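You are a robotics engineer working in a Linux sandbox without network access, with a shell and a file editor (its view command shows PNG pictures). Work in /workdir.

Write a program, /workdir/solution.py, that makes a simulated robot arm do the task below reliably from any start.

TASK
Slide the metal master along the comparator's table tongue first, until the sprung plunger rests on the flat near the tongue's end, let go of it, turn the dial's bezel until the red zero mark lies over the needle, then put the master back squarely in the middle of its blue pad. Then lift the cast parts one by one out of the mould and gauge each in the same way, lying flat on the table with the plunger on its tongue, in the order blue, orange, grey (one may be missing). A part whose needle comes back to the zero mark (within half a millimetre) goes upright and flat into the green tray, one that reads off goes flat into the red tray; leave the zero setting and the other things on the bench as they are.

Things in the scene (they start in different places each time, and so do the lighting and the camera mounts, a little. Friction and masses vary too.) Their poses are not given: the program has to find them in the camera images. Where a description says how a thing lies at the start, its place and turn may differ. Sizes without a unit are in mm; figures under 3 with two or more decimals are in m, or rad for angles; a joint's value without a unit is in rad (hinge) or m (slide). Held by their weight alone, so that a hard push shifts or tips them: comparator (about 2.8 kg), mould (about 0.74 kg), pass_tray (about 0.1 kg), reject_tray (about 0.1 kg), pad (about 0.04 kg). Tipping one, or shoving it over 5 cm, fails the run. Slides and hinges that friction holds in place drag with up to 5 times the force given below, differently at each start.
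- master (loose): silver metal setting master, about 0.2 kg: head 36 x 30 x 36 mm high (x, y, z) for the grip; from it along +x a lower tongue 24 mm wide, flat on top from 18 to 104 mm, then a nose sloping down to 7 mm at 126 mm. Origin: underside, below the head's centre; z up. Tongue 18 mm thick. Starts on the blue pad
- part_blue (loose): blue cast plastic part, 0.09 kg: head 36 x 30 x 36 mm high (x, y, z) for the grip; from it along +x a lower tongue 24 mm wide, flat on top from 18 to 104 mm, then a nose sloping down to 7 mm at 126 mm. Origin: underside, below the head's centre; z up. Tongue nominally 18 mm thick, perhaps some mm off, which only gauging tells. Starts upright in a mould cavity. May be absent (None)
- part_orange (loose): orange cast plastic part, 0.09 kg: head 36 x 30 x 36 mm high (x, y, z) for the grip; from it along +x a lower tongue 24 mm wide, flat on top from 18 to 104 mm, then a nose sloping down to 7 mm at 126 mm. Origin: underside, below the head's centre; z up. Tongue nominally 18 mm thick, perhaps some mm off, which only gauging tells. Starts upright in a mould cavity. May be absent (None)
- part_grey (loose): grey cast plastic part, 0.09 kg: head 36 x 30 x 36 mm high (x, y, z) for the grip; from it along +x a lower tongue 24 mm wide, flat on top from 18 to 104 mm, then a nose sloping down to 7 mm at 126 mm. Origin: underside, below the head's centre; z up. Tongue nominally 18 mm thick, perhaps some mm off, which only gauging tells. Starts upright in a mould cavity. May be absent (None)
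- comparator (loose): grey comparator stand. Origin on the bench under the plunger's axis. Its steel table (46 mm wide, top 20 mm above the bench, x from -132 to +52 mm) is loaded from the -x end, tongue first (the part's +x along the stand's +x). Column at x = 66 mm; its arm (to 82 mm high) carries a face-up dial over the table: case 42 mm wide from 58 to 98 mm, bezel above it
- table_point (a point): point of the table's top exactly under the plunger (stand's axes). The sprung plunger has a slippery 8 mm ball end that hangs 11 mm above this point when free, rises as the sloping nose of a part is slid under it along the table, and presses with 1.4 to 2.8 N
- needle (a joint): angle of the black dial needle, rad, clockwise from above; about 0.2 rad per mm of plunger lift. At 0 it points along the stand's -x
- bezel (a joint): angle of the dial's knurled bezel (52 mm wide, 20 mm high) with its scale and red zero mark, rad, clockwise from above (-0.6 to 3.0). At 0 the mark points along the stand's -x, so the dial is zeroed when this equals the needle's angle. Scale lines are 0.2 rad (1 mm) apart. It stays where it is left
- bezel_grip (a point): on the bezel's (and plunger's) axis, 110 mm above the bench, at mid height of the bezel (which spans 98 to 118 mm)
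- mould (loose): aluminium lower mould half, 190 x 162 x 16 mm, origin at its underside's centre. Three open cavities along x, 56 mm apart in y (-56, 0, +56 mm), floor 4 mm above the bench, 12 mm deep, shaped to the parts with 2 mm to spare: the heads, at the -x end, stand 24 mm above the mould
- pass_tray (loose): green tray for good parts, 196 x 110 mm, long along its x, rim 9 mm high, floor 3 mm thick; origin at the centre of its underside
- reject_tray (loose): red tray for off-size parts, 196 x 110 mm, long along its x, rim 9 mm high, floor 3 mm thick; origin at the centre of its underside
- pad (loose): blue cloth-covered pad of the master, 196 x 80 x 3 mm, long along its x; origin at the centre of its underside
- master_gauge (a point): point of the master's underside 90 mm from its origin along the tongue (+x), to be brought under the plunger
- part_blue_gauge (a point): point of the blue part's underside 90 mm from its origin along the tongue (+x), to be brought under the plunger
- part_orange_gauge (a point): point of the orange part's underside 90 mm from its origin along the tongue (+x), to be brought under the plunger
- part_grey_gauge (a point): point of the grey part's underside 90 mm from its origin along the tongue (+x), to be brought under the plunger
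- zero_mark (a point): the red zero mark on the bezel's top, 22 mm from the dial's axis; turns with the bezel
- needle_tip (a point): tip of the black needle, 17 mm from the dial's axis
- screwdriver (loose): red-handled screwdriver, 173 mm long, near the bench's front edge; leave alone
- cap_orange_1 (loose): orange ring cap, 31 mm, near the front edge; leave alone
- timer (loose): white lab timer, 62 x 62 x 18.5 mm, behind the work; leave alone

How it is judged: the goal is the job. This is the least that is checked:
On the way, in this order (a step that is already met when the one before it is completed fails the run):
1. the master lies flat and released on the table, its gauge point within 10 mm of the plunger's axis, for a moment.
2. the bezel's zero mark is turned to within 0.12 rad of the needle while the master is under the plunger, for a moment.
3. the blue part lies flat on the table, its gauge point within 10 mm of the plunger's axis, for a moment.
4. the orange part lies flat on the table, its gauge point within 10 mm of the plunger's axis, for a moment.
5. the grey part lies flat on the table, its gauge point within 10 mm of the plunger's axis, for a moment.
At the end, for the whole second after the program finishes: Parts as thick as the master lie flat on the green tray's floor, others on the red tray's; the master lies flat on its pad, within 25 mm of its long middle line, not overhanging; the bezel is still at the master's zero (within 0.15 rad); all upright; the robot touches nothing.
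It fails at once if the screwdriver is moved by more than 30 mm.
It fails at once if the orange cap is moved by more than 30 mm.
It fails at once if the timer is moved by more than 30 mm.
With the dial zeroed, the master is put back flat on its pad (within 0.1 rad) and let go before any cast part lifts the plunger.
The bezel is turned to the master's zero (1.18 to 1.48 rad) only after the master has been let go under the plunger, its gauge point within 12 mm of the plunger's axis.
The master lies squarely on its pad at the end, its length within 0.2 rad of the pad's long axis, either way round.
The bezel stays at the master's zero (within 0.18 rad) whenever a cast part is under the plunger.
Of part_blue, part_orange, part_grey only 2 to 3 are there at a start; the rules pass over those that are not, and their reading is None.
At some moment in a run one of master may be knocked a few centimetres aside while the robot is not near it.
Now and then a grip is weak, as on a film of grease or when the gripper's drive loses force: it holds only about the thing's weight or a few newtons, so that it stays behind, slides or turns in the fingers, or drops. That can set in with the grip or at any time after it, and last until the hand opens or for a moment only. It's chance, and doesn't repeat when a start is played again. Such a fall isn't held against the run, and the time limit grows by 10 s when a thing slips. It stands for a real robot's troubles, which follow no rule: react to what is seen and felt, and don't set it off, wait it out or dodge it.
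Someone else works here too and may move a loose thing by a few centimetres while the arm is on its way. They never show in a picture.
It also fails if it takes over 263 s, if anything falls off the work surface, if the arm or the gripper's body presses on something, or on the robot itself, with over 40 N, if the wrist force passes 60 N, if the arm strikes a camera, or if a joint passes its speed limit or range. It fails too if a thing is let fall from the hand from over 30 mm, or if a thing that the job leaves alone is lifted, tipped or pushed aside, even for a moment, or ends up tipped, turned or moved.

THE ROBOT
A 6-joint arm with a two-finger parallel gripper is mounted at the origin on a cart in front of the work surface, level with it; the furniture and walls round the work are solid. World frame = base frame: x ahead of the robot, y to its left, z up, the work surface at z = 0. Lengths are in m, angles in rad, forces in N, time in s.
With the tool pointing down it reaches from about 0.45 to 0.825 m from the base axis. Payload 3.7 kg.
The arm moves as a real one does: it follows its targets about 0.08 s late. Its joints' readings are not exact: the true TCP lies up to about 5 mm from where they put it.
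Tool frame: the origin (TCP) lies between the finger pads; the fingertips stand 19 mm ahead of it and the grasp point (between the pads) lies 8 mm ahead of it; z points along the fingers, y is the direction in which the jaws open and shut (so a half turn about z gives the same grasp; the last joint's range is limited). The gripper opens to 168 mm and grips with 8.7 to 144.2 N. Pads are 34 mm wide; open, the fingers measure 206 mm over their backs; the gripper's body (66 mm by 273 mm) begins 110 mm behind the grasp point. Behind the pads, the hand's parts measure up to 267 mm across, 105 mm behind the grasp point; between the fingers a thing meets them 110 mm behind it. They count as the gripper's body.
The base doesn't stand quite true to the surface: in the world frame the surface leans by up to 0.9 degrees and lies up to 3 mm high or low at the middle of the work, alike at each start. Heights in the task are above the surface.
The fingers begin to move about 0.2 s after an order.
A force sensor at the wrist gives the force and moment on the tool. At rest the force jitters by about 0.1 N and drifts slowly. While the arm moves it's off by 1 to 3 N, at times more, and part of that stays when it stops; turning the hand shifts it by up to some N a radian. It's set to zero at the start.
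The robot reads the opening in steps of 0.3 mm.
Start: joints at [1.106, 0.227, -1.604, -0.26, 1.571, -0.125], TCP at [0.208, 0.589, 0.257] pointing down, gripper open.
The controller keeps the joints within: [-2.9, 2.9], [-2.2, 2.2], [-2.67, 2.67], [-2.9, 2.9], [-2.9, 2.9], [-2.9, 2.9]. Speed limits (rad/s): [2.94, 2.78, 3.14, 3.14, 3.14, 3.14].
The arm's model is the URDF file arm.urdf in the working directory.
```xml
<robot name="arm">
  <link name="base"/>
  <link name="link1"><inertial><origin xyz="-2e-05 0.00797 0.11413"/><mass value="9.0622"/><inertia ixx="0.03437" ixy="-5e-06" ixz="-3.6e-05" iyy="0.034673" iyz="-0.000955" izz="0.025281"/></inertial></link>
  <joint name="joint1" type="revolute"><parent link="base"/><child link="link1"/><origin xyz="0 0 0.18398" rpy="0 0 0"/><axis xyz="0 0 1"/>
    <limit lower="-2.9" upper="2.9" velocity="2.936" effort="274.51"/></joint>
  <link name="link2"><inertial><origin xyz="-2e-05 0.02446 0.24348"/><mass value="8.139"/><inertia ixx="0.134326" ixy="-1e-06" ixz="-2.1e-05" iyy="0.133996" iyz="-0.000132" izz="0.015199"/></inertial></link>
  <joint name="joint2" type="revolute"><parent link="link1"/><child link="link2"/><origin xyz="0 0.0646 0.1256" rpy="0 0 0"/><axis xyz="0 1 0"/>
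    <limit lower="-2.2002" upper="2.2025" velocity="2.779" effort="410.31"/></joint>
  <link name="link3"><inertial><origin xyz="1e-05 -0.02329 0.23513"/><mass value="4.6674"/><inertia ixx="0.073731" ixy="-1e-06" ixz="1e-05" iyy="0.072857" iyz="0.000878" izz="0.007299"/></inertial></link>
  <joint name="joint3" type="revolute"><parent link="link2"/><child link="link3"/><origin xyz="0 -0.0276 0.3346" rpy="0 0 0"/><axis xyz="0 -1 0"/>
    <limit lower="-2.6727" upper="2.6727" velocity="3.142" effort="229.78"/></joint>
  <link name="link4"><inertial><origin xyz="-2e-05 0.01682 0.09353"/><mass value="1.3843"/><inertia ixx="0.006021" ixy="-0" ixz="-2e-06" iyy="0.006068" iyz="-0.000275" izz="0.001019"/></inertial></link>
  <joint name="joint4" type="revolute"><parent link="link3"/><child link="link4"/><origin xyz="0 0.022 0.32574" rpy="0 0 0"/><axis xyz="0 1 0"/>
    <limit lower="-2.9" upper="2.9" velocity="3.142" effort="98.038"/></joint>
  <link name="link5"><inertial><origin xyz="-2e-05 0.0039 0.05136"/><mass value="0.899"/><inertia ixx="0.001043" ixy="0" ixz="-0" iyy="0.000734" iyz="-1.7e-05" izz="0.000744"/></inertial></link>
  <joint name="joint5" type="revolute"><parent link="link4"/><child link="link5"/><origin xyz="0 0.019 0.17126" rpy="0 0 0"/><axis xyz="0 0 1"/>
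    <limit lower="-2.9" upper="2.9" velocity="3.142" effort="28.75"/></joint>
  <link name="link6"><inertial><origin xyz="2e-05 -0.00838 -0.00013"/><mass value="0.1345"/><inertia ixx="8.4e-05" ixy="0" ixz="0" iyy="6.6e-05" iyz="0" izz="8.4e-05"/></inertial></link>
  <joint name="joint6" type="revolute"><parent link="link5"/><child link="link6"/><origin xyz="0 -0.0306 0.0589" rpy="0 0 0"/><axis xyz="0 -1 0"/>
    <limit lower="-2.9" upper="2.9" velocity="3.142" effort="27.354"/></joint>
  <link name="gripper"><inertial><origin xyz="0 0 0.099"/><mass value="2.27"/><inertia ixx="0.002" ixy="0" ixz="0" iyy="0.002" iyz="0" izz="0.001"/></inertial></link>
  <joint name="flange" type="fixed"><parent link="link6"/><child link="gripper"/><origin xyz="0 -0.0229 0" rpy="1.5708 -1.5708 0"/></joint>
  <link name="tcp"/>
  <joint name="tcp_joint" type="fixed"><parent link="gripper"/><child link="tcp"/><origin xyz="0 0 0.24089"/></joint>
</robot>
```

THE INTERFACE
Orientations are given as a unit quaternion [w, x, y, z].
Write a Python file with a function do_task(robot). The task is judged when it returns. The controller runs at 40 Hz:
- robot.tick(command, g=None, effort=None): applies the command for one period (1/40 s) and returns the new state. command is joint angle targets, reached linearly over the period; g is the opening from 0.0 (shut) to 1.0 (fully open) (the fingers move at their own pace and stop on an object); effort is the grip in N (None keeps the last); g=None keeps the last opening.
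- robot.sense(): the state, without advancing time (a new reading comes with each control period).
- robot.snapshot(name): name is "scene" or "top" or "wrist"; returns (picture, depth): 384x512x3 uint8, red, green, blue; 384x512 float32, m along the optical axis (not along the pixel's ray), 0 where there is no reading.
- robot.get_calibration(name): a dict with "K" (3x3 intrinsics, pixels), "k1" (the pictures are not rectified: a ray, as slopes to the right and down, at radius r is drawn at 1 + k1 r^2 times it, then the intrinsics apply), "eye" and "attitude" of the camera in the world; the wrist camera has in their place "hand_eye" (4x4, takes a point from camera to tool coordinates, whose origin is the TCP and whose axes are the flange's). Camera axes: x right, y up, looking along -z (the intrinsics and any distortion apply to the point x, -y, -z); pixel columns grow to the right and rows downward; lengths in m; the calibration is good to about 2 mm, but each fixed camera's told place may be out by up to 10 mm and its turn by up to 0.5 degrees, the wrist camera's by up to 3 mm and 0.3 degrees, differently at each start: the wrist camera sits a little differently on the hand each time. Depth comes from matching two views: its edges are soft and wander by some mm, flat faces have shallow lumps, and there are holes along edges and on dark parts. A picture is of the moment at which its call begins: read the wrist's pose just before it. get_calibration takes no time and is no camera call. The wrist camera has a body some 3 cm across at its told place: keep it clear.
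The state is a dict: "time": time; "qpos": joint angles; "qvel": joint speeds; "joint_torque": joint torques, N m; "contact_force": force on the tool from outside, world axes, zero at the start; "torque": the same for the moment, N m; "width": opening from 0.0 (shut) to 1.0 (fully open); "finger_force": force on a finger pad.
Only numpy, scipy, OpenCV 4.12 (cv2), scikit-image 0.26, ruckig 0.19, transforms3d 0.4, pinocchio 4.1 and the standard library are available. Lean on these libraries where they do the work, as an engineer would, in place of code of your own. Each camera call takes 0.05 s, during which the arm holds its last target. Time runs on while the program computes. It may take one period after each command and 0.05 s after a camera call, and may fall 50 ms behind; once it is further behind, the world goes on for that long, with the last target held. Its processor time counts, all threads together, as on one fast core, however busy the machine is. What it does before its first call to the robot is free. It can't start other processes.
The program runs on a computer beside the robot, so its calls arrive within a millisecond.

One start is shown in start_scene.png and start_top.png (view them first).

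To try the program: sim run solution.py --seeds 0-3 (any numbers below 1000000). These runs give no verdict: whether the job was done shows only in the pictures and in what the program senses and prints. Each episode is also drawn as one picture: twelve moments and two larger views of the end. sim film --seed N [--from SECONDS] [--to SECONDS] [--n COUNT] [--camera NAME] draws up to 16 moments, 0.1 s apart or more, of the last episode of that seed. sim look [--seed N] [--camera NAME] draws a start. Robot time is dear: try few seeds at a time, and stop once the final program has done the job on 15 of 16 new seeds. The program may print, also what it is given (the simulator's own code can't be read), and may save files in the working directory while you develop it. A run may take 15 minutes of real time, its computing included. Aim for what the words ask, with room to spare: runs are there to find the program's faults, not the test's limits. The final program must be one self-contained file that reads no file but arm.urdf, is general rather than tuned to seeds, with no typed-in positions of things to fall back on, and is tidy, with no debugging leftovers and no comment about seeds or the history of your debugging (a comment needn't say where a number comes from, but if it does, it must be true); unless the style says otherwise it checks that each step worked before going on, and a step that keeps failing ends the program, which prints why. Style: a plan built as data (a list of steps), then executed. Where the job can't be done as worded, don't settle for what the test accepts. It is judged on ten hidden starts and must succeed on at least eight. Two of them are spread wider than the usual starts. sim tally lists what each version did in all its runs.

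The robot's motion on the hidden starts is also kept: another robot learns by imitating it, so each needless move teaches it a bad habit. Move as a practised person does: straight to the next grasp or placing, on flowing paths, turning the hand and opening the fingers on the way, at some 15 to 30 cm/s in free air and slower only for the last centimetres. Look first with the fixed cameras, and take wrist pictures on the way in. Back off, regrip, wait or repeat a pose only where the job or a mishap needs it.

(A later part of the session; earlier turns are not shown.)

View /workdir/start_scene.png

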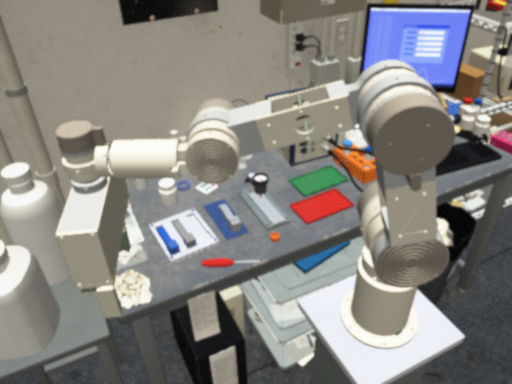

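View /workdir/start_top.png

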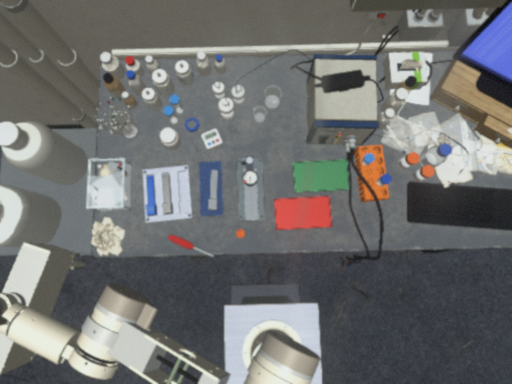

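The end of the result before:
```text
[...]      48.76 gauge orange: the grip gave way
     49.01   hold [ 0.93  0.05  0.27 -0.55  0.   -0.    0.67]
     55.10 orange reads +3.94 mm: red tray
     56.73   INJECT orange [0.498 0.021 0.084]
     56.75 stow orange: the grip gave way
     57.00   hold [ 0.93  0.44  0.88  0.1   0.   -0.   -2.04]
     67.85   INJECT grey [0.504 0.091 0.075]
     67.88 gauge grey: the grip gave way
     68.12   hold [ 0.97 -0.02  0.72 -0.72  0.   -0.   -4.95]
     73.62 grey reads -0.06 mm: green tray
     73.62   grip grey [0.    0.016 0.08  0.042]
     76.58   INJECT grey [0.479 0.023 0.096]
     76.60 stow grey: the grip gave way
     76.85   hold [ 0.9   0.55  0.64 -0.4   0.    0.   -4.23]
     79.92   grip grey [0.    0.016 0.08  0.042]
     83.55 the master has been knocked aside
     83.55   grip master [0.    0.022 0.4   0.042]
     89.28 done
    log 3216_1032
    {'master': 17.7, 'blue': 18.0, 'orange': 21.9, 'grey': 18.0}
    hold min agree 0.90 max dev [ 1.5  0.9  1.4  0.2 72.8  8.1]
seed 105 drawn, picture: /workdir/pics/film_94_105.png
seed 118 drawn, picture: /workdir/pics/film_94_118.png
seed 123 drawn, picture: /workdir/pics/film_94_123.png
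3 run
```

```bash
cd /workdir && python dev/lg.py 3261_814 18.4 21 4 | cut -c1-120; cat > dev/t9.py <<'E'
from ld import *
d=load('3261_814');dd=dict(state=d['pics'][0][1],wrist=d['pics'][0][2],top=d['pics'][1][2],wrist_cal=d['cal']['wrist'],top_cal=d['cal']['top'])
j=Job(Fake(dd));j.survey(None);sc=j.scene
n,s,p,_=d['pics'][2];sc.register(View(*p,j.wrist_lens,hand_pose(s['qpos'])@FLIP@j.hand_eye).find_bench(sc.bench,.015));sc.poses=d['poses']
for k,v in sc.poses.items():print(k,v[:3,3],pin.rpy.matrixToRpy(v[:3,:3].copy()))
O=Obstacles(sc);T=Obstacles(sc,'master');pl=sc.poses['pad']@j.places('master')[0]
for g in [Grip(0,t,l) for t in (.016,.022) for l in (0,.08,.18,.4)]+[Grip(s*1.57,.022) for s in (1,-1)]:
    print(g,reachable(sc.as_gripped('master')@g.hand),reachable(pl@g.hand),'%.4f %.4f'%(j.fit_grip(g,sc.as_gripped('master'),O)[1],T.room_to_lay(pl,g)))
E
python dev/t9.py
```

View /workdir/o.png

```text
18.47 [440. 177.  66.] 0.05 [  6.4 -10.4] [ -4.7 -16.2   2.3] F [-0.6  0.4 -3.6] w 29.8/0.0 f 59.7
18.57 [444.8 194.4  63.6] 0.07 [  6.7 -10.6] [ -5.9 -12.6   1. ] F [-0.9  0.6 -2. ] w 29.8/0.0 f 59.7
18.72 [448.7 206.6  62.8] 0.08 [  6.9 -10.7] [-5.3 -7.3 -1.5] F [-1.7 -1.4 -3.7] w 29.8/0.0 f 60.0
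18.82 [451.1 213.5  62.6] 0.09 [  7.  -10.7] [-2.1 -5.5  0.2] F [ 1.   0.4 -1.7] w 29.8/0.0 f 60.0
18.92 [452.  216.2  62.5] 0.09 [  7.1 -10.8] [-0.3 -1.9  0.5] F [ 1.1  0.9 -2.2] w 29.8/0.0 f 60.0
19.07 [452.2 216.7  62.5] 0.09 [ 7.1 -9.7] [-0.3 -0.6  0. ] F [ 0.1 -0.5 -2.6] w 29.8/0.0 f 12.0
19.17 [452.2 216.8  62. ] 0.09 [ 7.2 -9. ] [-0.1 -0.7  0.6] F [ 0.  -0.4 -2. ] w 29.8/0.0 f 12.0
19.27 [452.2 216.9  60.5] 0.09 [ 7.2 -8.8] [ 0.1 -0.5  1.7] F [-0.1 -0.6 -2.1] w 29.8/0.0 f 12.0
19.37 [452.2 216.9  57.6] 0.09 [ 7.2 -8.8] [ 0.8 -0.1  3.3] F [-0.3 -0.4 -2. ] w 29.8/0.0 f 12.0
19.47 [452.2 216.9  53.6] 0.09 [ 7.2 -8.8] [1.2 0.1 4.1] F [ 0.3 -0.2 -2.1] w 29.8/0.0 f 12.0
19.57 [452.2 216.9  49.3] 0.09 [ 7.2 -8.8] [ 0.6 -0.1  3.6] F [ 0.2  0.1 -3. ] w 29.8/0.0 f 12.0
19.67 [452.2 216.9  45.3] 0.09 [ 7.2 -8.8] [-0.  -0.2  2.6] F [-0.1 -0.  -2.6] w 29.8/0.0 f 12.0
19.77 [452.2 216.9  42.4] 0.09 [ 7.2 -8.8] [-0.3 -0.3  1.3] F [ 0.1  0.1 -3. ] w 29.8/0.0 f 12.0
19.87 [452.2 216.9  40.8] 0.09 [ 7.2 -8.8] [-0.4 -0.3  0.2] F [ 0.  -0.2 -2.6] w 29.8/0.0 f 12.0
19.97 [452.2 216.9  40.2] 0.09 [ 7.2 -8.8] [-0.  -0.2  0.1] F [-0.4 -0.7  0.1] w 29.8/0.0 f 12.0
20.07 [452.2 216.9  40.1] 0.09 [ 7.2 -8.8] [ 0.3 -0.1  0.3] F [ 0.1 -0.3 -1.8] w 29.8/0.0 f 12.0
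20.17 [452.2 216.9  40. ] 0.09 [ 7.2 -8.8] [ 0.3 -0.1  0.4] F [-0.1 -0.3 -1.9] w 29.8/0.0 f 12.0
20.27 [452.2 216.9  40. ] 0.09 [ 7.2 -8.8] [ 0.3 -0.1  0.4] F [-0.1 -0.4 -1.7] w 29.8/0.0 f 12.0
20.37 [452.2 216.9  39.5] 0.09 [ 7.2 -8.8] [ 0.3 -0.   0.8] F [-0.5 -0.4 -0.7] w 29.8/37.0 f 12.0
20.47 [452.2 216.9  39.4] 0.09 [ 7.2 -8.8] [0.6 0.1 0.7] F [-1.7 -1.3  7.3] w 29.8/37.0 f 12.0
20.57 [452.2 216.9  39.4] 0.09 [ 7.2 -8.8] [0.2 0.  0.2] F [-0.1 -0.2 -0.1] w 35.8/37.0 f 0.0
20.72 [452.2 216.9  39.4] 0.09 [ 7.2 -8.8] [0.2 0.  0.1] F [-0.1 -0.3  0.1] w 37.1/37.0 f 0.0
20.82 [452.2 216.9  39.4] 0.09 [ 7.2 -8.8] [0.2 0.1 0.1] F [-0.  -0.4  0.2] w 37.1/37.0 f 0.0
20.92 [452.2 216.9  39.4] 0.09 [ 7.2 -8.8] [0.2 0.1 0.1] F [-0.1 -0.3  0.1] w 37.1/37.0 f 0.0
comparator [0.598 0.07  0.003] [-0.009  0.005 -0.066]
mould [ 0.501  0.353 -0.001] [-0.011  0.007  0.038]
pad [0.505 0.271 0.   ] [-0.008  0.007  0.172]
green tray [ 0.428 -0.114  0.005] [-0.005 -0.009 -1.555]
red tray [ 0.583 -0.136  0.005] [0.005 0.009 1.569]
grey [0.449 0.295 0.004] [-0.011  0.007  0.038]
blue [0.447 0.351 0.003] [-0.011  0.007  0.038]
orange [0.445 0.407 0.003] [-0.011  0.007  0.038]
master [0.453 0.22  0.004] [0.124 0.01  0.056]
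Grip(turn=0, tips=0.016, lean=0, opening=None) True True 0.0060 -0.0111
Grip(turn=0, tips=0.016, lean=0.08, opening=None) True True 0.0060 -0.0111
Grip(turn=0, tips=0.016, lean=0.18, opening=None) True True 0.0060 -0.0111
Grip(turn=0, tips=0.016, lean=0.4, opening=None) True True 0.0060 -0.0111
Grip(turn=0, tips=0.022, lean=0, opening=None) True True 0.0060 -0.0111
Grip(turn=0, tips=0.022, lean=0.08, opening=None) True True 0.0060 -0.0111
Grip(turn=0, tips=0.022, lean=0.18, opening=None) True True 0.0060 -0.0111
Grip(turn=0, tips=0.022, lean=0.4, opening=None) True True 0.0060 -0.0111
Grip(turn=1.57, tips=0.022, lean=0.0, opening=None) True True 0.0040 -0.0111
Grip(turn=-1.57, tips=0.022, lean=0.0, opening=None) True True 0.0040 -0.0111
```

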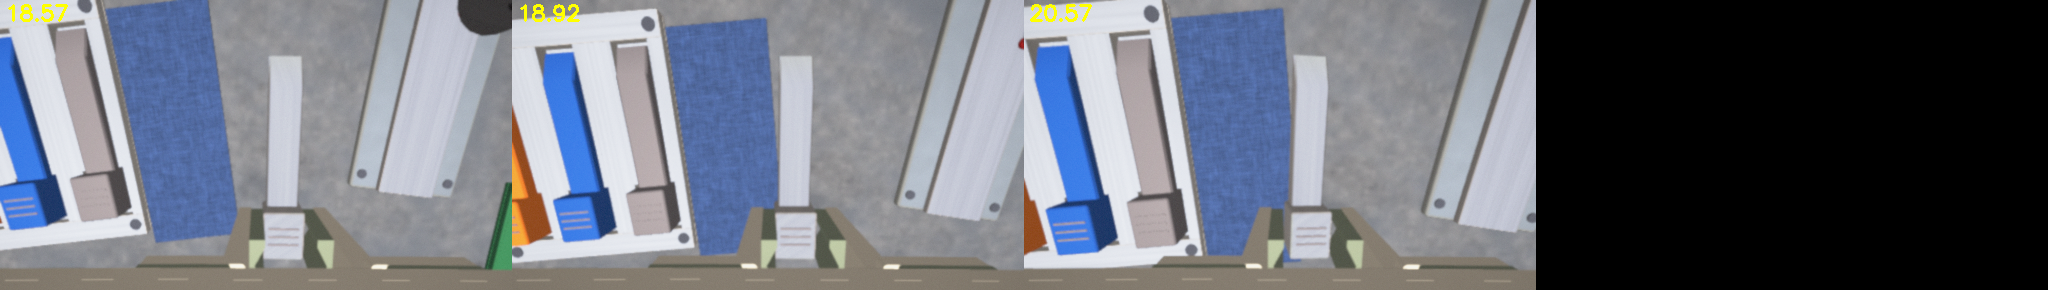

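```bash
cd /workdir && python dev/lg.py 3261_814 4.3 10.5 5 | cut -c1-120;python -W ignore dev/t5.py 3261_814 pad;python -W ignore dev/t5.py 3261_814 mould; python dev/pics.py 3261_814:1:19
```

View /workdir/o.png

```text
4.42 [453.1 115.9  73.2] 0.00 [  6.  -10.8] [ 0.9 18.5  2.2] F [-1.3 -0.7 -2.4] w 29.8/0.0 f 60.0
4.54 [452.7  92.4  72.4] -0.03 [  5.7 -11.3] [ 0.4 12.7  1.4] F [-0.9 -1.7 -3.2] w 29.8/0.0 f 60.0
4.67 [452.6  80.4  71.9] -0.04 [  5.6 -11.5] [0.2 4.7 0.9] F [-0.4 -1.7 -2.7] w 29.8/0.0 f 60.0
4.84 [452.5  77.3  71.8] -0.04 [  5.6 -11.5] [ 0.3 -0.1  0.5] F [-0.2 -0.2 -1.7] w 29.8/0.0 f 60.0
4.97 [452.6  79.7  71.8] -0.04 [  5.6 -11.5] [ 0.2 -1.7  0.5] F [ 0.2 -0.8 -1.3] w 29.8/0.0 f 60.0
5.09 [452.7  88.6  71.8] -0.03 [  5.7 -11.3] [-0.6 -6.1 -0. ] F [-0.8 -1.6 -1.7] w 29.8/0.0 f 60.0
5.22 [452.9 104.   71.8] -0.01 [  5.8 -11. ] [-0.3 -9.9  0. ] F [ 0.4 -1.6 -2.4] w 29.8/0.0 f 60.0
5.34 [453.2 122.8  71.8] 0.01 [  6.1 -10.7] [ -0.3 -11.3   0. ] F [-0.5 -0.7 -2.1] w 29.8/0.0 f 60.0
5.47 [453.5 142.6  71.8] 0.03 [  6.3 -10.3] [ -0.4 -11.2  -0.1] F [-0.4  0.3 -2.6] w 29.8/0.0 f 60.0
5.59 [453.8 162.5  71.8] 0.06 [ 6.5 -9.9] [ -0.5 -11.1  -0.1] F [-0.  -0.  -2.2] w 29.8/0.0 f 60.0
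5.72 [454.1 182.5  71.8] 0.08 [ 6.7 -9.5] [ -0.7 -11.1  -0.2] F [-0.1 -0.2 -1.4] w 29.8/0.0 f 60.0
5.84 [454.4 201.4  71.8] 0.11 [ 6.9 -9.1] [ -0.5 -10.9  -0.2] F [-0.1 -2.  -2.1] w 29.8/0.0 f 60.0
5.97 [454.6 216.2  71.8] 0.12 [ 7.1 -8.8] [-0.7 -7.4 -0.3] F [ 0.8  0.1 -2.4] w 29.8/0.0 f 60.0
6.09 [454.7 224.2  71.8] 0.13 [ 7.2 -8.7] [-0.5 -4.  -0.5] F [-0.  -7.5 -0.3] w 29.8/0.0 f 60.0
6.22 [454.8 226.9  71.7] 0.14 [ 7.2 -8.6] [-0.2 -1.8 -0.4] F [ 0.  -3.1 -1. ] w 31.4/0.0 f 12.2
6.34 [454.8 227.4  70.7] 0.14 [ 7.2 -8.6] [ 0.1 -1.1  0.6] F [ 0.8 -4.8 -0.9] w 31.4/0.0 f 12.4
6.47 [454.8 227.6  67.7] 0.14 [ 7.2 -8.6] [0.3 0.8 2.8] F [-0.2 -0.7 -1. ] w 30.1/0.0 f 11.9
6.59 [454.8 227.6  62.7] 0.14 [ 7.2 -8.6] [1.1 1.  4.5] F [-0.3 -0.4 -0. ] w 30.1/0.0 f 11.9
6.72 [454.8 227.6  56.7] 0.14 [ 7.2 -8.6] [0.3 0.5 3.9] F [-1.  -0.8  0.2] w 29.8/0.0 f 12.0
6.84 [454.8 227.6  50.5] 0.14 [ 7.2 -8.6] [-0.1  0.2  3.4] F [-0.5 -0.4 -0. ] w 29.8/0.0 f 12.0
6.97 [454.8 227.6  45. ] 0.14 [ 7.2 -8.6] [-0.2  0.1  2.8] F [-0.4 -0.3 -0.6] w 29.8/0.0 f 12.0
7.09 [454.8 227.6  44. ] 0.14 [ 7.4 -8.7] [ 0.5  0.2 -0.5] F [-4.9 -2.5 21.4] w 29.8/0.0 f 12.0
7.22 [454.5 227.5  45.3] 0.14 [ 7.4 -8.7] [ 0.1 -0.  -2.1] F [-0.1 -0.3 -2.4] w 29.8/0.0 f 12.0
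7.34 [454.2 227.5  46.4] 0.14 [ 7.4 -8.7] [-0.2 -0.1 -1.4] F [-0.2 -0.1 -2.6] w 29.8/0.0 f 12.0
7.47 [454.2 227.4  46.7] 0.14 [ 7.4 -8.7] [ 0.2 -0.   0. ] F [-0.1  0.  -2.2] w 29.8/0.0 f 12.0
7.59 [454.2 227.4  46.7] 0.14 [ 7.4 -8.7] [ 0.1 -0.1 -0. ] F [-0.2  0.  -2.8] w 29.8/0.0 f 12.0
7.72 [454.2 227.4  46.4] 0.14 [ 7.4 -8.7] [ 0.  -0.1  0.3] F [-0.1 -0.  -2.6] w 29.8/37.0 f 12.0
7.84 [454.2 227.4  45.8] 0.14 [ 7.4 -8.7] [-0.  -0.1  0.7] F [ 0.   0.  -2.6] w 29.8/37.0 f 12.0
8.02 [454.2 227.4  45.6] 0.14 [ 7.4 -8.7] [0.1 0.  0.1] F [-0.  -0.  -0.2] w 36.8/0.0 f 0.0
8.14 [454.2 227.4  45.6] 0.14 [ 7.4 -8.7] [0.1 0.  0.1] F [ 0.1 -0.1  0. ] w 37.1/0.0 f 0.0
8.27 [454.2 227.4  45.6] 0.14 [ 7.4 -8.7] [0.1 0.  0.1] F [ 0.1 -0.1  0. ] w 30.7/0.0 f 0.0
8.39 [454.2 227.4  46.3] 0.14 [ 7.4 -8.7] [ 0.1  0.1 -0.6] F [ 0.7 -0.3  0.7] w 29.8/0.0 f 60.0
8.52 [454.1 225.8  50.9] 0.14 [ 7.4 -8.7] [-0.9  1.3 -4.7] F [ 0.3  0.6 -3.2] w 29.8/0.0 f 60.0
8.64 [454.1 218.4  60.5] 0.13 [ 7.3 -8.8] [-1.8  5.7 -8.4] F [-0.5  1.3 -3.5] w 29.8/0.0 f 60.0
8.82 [453.9 201.6  71.3] 0.11 [ 7.1 -9.2] [ 1.3 10.4 -2.9] F [ 1.8  2.3 -0.2] w 29.8/0.0 f 60.0
8.94 [453.6 175.8  78.1] 0.07 [ 6.8 -9.7] [-0.5 18.1 -4. ] F [-1.2  1.2 -2.5] w 29.8/0.0 f 60.0
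9.07 [453.3 145.2  79.7] 0.04 [  6.4 -10.2] [ 0.8 20.5  1.1] F [ 0.5  0.7 -0.8] w 29.8/0.0 f 60.0
9.19 [452.9 115.2  79.1] 0.00 [  6.  -10.8] [ 0.6 18.5  2. ] F [ 0.5 -0.3 -1.6] w 29.8/0.0 f 60.0
9.32 [452.7  91.3  78.3] -0.03 [  5.7 -11.3] [ 0.2 13.4  1.2] F [ 0.1 -1.6 -1.1] w 29.8/0.0 f 60.0
9.49 [451.1  78.1  77.9] -0.05 [  5.5 -11.3] [1.4 5.9 0.7] F [ 0.6 -0.  -1.2] w 29.8/0.0 f 60.0
9.67 [447.5  75.4  77.7] -0.05 [  5.4 -10.7] [ 1.2 -0.1 -0.1] F [-0.1 -1.5 -2.8] w 29.8/0.0 f 60.0
9.79 [443.8  77.2  76. ] -0.05 [  5.3 -10. ] [ 2.4 -1.1  1.7] F [ 0.5 -0.3 -2.4] w 29.8/0.0 f 60.0
9.92 [442.9  78.3  71.8] -0.05 [ 5.3 -9.6] [ 0.8 -0.1  3.9] F [-0.5  0.3 -2. ] w 29.8/0.0 f 60.0
10.04 [445.8  78.3  67.5] -0.05 [ 5.3 -9.6] [-1.9  0.6  3.3] F [-0.5 -0.  -2.4] w 29.8/0.0 f 60.0
10.17 [452.8  77.9  65.4] -0.05 [ 5.3 -9.6] [-6.5  1.  -0.5] F [-1.2  0.2 -3.2] w 29.8/0.0 f 60.0
10.29 [463.7  77.2  64.9] -0.05 [ 5.3 -9.5] [-7.   1.  -0.2] F [-0.3 -0.6 -1.8] w 29.8/0.0 f 60.0
10.42 [476.7  76.4  64.8] -0.05 [ 5.3 -9.5] [-7.6  0.7  0.1] F [-0.3 -0.6 -2. ] w 29.8/0.0 f 60.0
1.34 [0.509 0.22 ] -> [0.506 0.219] 0.087 | [0.506 0.219] 0.98 | [0.506 0.219] 0.082 0.98
18.57 [0.506 0.219] -> [0.505 0.271] 0.172 | [0.51  0.219] 0.07 | [0.505 0.271] 0.172 1.0
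1.34 [0.505 0.354] -> [0.501 0.353] 0.038 | [0.501 0.353] 1.0 | [0.501 0.353] 0.043 1.0
```

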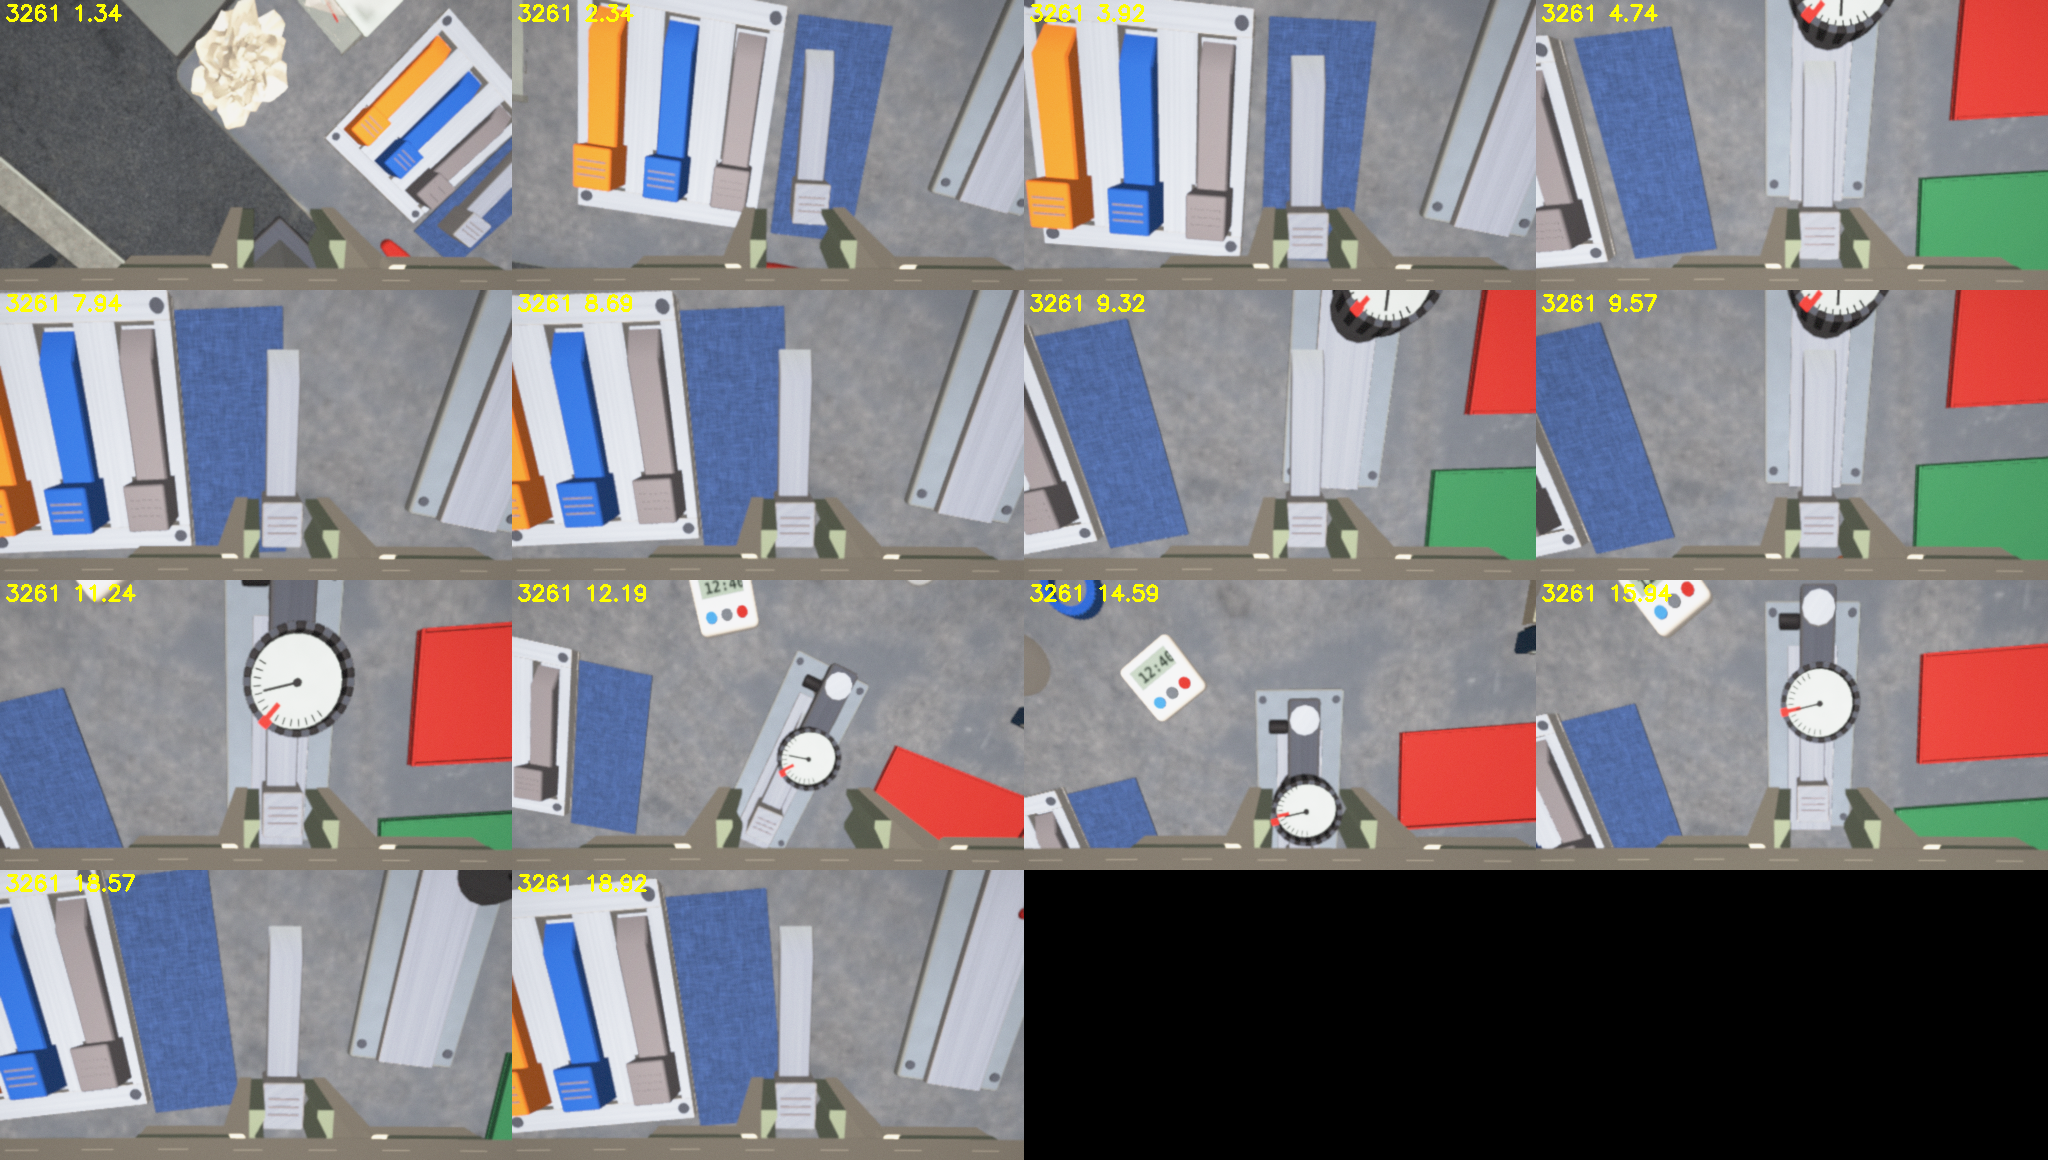

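```bash
cd /workdir && cat > dev/ta.py <<'E'
from ld import *
import re
for k in [re.match(r'data/r_(\d+_\d+).pkl',f).group(1) for f in sorted(glob.glob('data/r_*.pkl')) if '_p' not in f]:
    d=pickle.load(open('data/r_%s.pkl'%k,'rb'));L=d['log'];run=[]
    for i,(q,g,e,s) in enumerate(L):
        if i>3 and g==0 and e==60 and L[i-3][2]==60 and L[i-3][3]['finger_force']>5 and abs(s['finger_force']-60)>1.5: run.append((s['time'],s['finger_force']))
        elif run: print(k,'%.2f'%run[0][0],len(run),np.round([r[1] for r in run][:14],0));run=[]
d=pickle.load(open('data/r_3261_814.pkl','rb'))
for q,g,e,s in d['log']:
    if 4.3<s['time']<6.3: h=hand_pose(s['qpos']);print('%.2f'%s['time'],e,'%.2f'%s['finger_force'],'%.1f'%(s['width']*168),h[:3,:3].T@s['torque'],s['contact_force'])
E
python dev/ta.py; sim film --seed 118 --from 4.3 --to 6.6 --n 12 --camera wrist
```

View /workdir/pics/part_9_118.png

```text
3065_836 20.99 3 [45. 19. 13.]
3065_836 21.76 3 [0. 0. 0.]
3069_844 4.22 3 [0. 0. 0.]
3069_844 8.07 6 [45. 25. 20. 19. 18. 18.]
3069_844 17.99 12 [45. 24. 19. 17. 17. 17. 17. 17. 17. 17. 17. 17.]
3069_844 24.67 3 [0. 0. 0.]
3069_844 32.89 3 [0. 0. 0.]
3109_778 14.63 3 [0. 0. 0.]
3131_902 34.58 11 [25. 12.  9.  8.  8.  8.  8.  8.  8.  8.  8.]
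3216_1032 4.68 37 [47. 43. 41. 41. 41. 41. 41. 41. 41. 41. 41. 41. 41. 41.]
3216_1032 7.98 12 [25. 11.  7.  6.  6.  5.  5.  5.  5.  5.  5.  5.]
3325_719 4.47 3 [0. 0. 1.]
3325_719 4.65 2 [ 8. 13.]
3325_719 4.72 23 [35. 51. 48. 47. 46. 46. 45. 45. 44. 44. 43. 44. 43. 43.]
4.32 60.0 59.98 29.8 [ 0.073 -0.012 -0.002] [-0.544 -0.524 -1.17 ]
4.34 60.0 59.98 29.8 [ 0.035  0.055 -0.006] [-0.695 -0.392 -2.073]
4.37 60.0 59.98 29.8 [0.004 0.066 0.001] [-0.052 -0.845 -2.522]
4.39 60.0 59.98 29.8 [-0.024  0.076  0.017] [-0.095 -0.375 -2.52 ]
4.42 60.0 59.98 29.8 [-0.041  0.055  0.014] [-1.277 -0.736 -2.364]
4.44 60.0 59.98 29.8 [-0.049  0.076  0.001] [-0.591 -0.369 -3.169]
4.47 60.0 59.98 29.8 [-0.076  0.072 -0.007] [ 0.286 -1.246 -3.359]
4.49 8.7 8.69 30.1 [-0.139  0.031 -0.007] [ 0.552 -0.863 -3.99 ]
4.52 60.0 60.00 29.8 [-0.134  0.062  0.006] [-0.689 -1.67  -3.567]
4.54 60.0 60.00 29.8 [-0.179  0.074 -0.008] [-0.857 -1.702 -3.226]
4.57 60.0 60.00 29.8 [-0.246  0.077 -0.012] [-0.549 -1.749 -2.549]
4.59 60.0 60.00 29.8 [-0.239  0.059 -0.027] [ 0.168 -2.179 -2.283]
4.62 60.0 60.00 29.8 [-0.253  0.055 -0.01 ] [ 0.4   -1.032 -2.6  ]
4.64 60.0 60.00 29.8 [-0.268  0.058 -0.009] [-0.157 -1.11  -2.661]
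4.67 60.0 60.00 29.8 [-0.272  0.06  -0.018] [-0.376 -1.743 -2.702]
4.69 60.0 60.00 29.8 [-0.277 -0.003 -0.016] [-0.191 -1.838 -2.111]
4.72 60.0 60.00 29.8 [-0.255 -0.014  0.   ] [-0.52  -2.116 -1.768]
4.74 60.0 60.00 29.8 [-0.217 -0.016 -0.007] [-0.275 -1.274 -2.071]
4.82 60.0 60.00 29.8 [-0.073 -0.077  0.026] [-0.325 -1.182 -1.574]
4.84 60.0 60.00 29.8 [-0.018 -0.038 -0.03 ] [-0.222 -0.242 -1.744]
4.87 60.0 60.00 29.8 [-0.04  -0.04  -0.005] [-0.053 -0.648 -1.821]
4.89 60.0 60.00 29.8 [-0.041 -0.029 -0.005] [-0.021 -0.512 -2.013]
4.92 60.0 60.00 29.8 [-0.048 -0.016 -0.009] [-0.155 -0.525 -2.071]
4.94 60.0 60.00 29.8 [-0.058 -0.032 -0.029] [ 0.267 -0.685 -1.843]
4.97 60.0 60.00 29.8 [-0.083 -0.064 -0.001] [ 0.209 -0.82  -1.332]
4.99 60.0 60.00 29.8 [-0.125 -0.14  -0.043] [ 0.286 -0.858 -1.363]
5.02 60.0 60.00 29.8 [-0.134 -0.145 -0.032] [ 0.438 -1.156 -1.442]
5.04 60.0 60.00 29.8 [-0.169 -0.051 -0.038] [-0.088 -1.203 -1.689]
5.07 60.0 60.00 29.8 [-0.192 -0.033 -0.043] [-0.419 -1.35  -1.761]
5.09 60.0 60.00 29.8 [-0.215 -0.042 -0.026] [-0.807 -1.625 -1.715]
5.12 60.0 60.00 29.8 [-0.177 -0.016 -0.018] [-0.179 -1.333 -1.773]
5.14 60.0 60.00 29.8 [-0.145 -0.004 -0.008] [-0.368 -1.107 -1.828]
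5.17 60.0 60.00 29.8 [-0.145  0.006 -0.017] [ 0.442 -1.207 -2.247]
5.19 60.0 60.00 29.8 [-0.133  0.031 -0.009] [-0.152 -1.347 -1.906]
5.22 60.0 60.00 29.8 [-0.113  0.033 -0.002] [ 0.448 -1.635 -2.397]
5.24 60.0 60.00 29.8 [-0.103  0.021 -0.015] [ 0.123 -1.149 -1.913]
5.27 60.0 60.00 29.8 [-0.103  0.023 -0.017] [ 0.18  -1.18  -1.571]
5.29 60.0 60.00 29.8 [-0.07   0.024 -0.016] [-0.086 -1.031 -1.192]
5.32 60.0 60.00 29.8 [-0.035 -0.006  0.009] [-0.318 -0.601 -1.964]
5.34 60.0 60.00 29.8 [-0.021 -0.008  0.008] [-0.51  -0.711 -2.068]
5.37 60.0 60.00 29.8 [ 0.004 -0.011  0.002] [-0.248 -0.45  -2.2  ]
5.39 60.0 60.00 29.8 [-0.074  0.002 -0.023] [-0.641 -0.742 -2.256]
5.42 60.0 60.00 29.8 [-0.041 -0.017 -0.026] [ 0.116 -0.774 -2.73 ]
5.44 60.0 60.00 29.8 [ 0.039 -0.014 -0.008] [-0.088 -1.159 -3.027]
5.47 60.0 60.00 29.8 [ 0.026 -0.009  0.001] [-0.366  0.292 -2.565]
5.49 60.0 60.00 29.8 [ 0.039 -0.009 -0.002] [-0.607  0.586 -3.052]
5.52 60.0 60.00 29.8 [ 0.049 -0.021 -0.012] [-0.269  0.272 -2.397]
5.54 60.0 60.00 29.8 [-0.015  0.015 -0.024] [-1.016  0.316 -1.61 ]
5.57 60.0 60.00 29.8 [-0.031 -0.027 -0.014] [-0.439 -0.504 -1.971]
5.59 60.0 60.00 29.8 [-0.014 -0.036 -0.023] [-0.02  -0.032 -2.248]
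5.62 60.0 60.00 29.8 [ 0.009  0.003 -0.007] [ 0.59  -0.575 -2.378]
5.64 60.0 60.00 29.8 [0.025 0.021 0.002] [ 0.564 -0.104 -2.996]
5.67 60.0 60.00 29.8 [ 0.025  0.035 -0.016] [ 0.431 -0.345 -2.192]
5.69 60.0 60.00 29.8 [-0.042  0.013 -0.111] [-0.287 -0.177 -1.715]
5.72 60.0 60.00 29.8 [ 0.027  0.021 -0.007] [-0.13  -0.174 -1.377]
5.74 60.0 59.98 29.8 [-1.103  0.085 -0.347] [ 0.181 -3.086 -1.18 ]
5.77 60.0 60.00 29.8 [-0.339  0.128 -0.15 ] [-0.675 -1.006 -1.292]
5.79 60.0 59.98 29.8 [-1.68  -0.349 -0.577] [ 1.437 -5.087 -2.422]
5.82 60.0 60.00 29.8 [-1.162 -0.259 -0.355] [ 1.648 -4.555 -2.546]
5.84 60.0 59.99 29.8 [-0.512 -0.122 -0.196] [-0.092 -1.997 -2.104]
5.87 60.0 59.99 29.8 [-0.251 -0.067 -0.113] [-0.228 -1.224 -2.036]
5.89 60.0 60.00 29.8 [-0.324 -0.092 -0.156] [ 0.386 -1.192 -2.258]
5.92 60.0 60.00 29.8 [-0.46  -0.155 -0.207] [ 0.344 -1.233 -1.964]
5.94 60.0 60.00 29.8 [-0.411 -0.13  -0.191] [ 0.427 -1.103 -1.872]
5.97 60.0 60.00 29.8 [-0.339 -0.128 -0.164] [ 0.8    0.09  -2.376]
5.99 60.0 59.99 29.8 [-0.309 -0.099 -0.171] [ 0.918  0.05  -1.58 ]
6.02 60.0 59.99 29.8 [-0.238 -0.104 -0.137] [ 0.446  0.239 -1.787]
6.04 60.0 60.01 29.8 [-0.394  0.134 -0.262] [-0.065  0.312 -0.794]
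6.07 60.0 60.01 29.8 [-1.97   0.17  -0.757] [-0.04  -5.293 -0.068]
6.09 60.0 60.02 29.8 [-2.654  0.259 -0.924] [-0.026 -7.545 -0.3  ]
6.12 60.0 60.02 29.8 [-2.97   0.277 -1.009] [-0.015 -8.597 -0.428]
6.14 60.0 60.02 29.8 [-3.13   0.275 -1.071] [-0.04  -9.389 -0.203]
6.17 60.0 60.01 30.1 [-3.206  0.269 -1.095] [ 0.105 -9.81  -0.44 ]
6.19 12.0 12.06 31.1 [-0.711  0.112 -0.354] [-0.057 -1.965 -2.239]
6.22 12.0 12.24 31.4 [-1.231  0.094 -0.512] [ 0.042 -3.141 -1.029]
6.24 12.0 12.37 31.4 [-1.62   0.08  -0.556] [ 0.293 -4.95  -0.971]
6.27 12.0 12.41 31.4 [-1.671  0.091 -0.593] [ 0.448 -5.277 -0.961]
6.29 12.0 12.39 31.4 [-1.706  0.149 -0.571] [ 0.162 -5.396 -0.58 ]
picture: /workdir/pics/part_9_118.png
```

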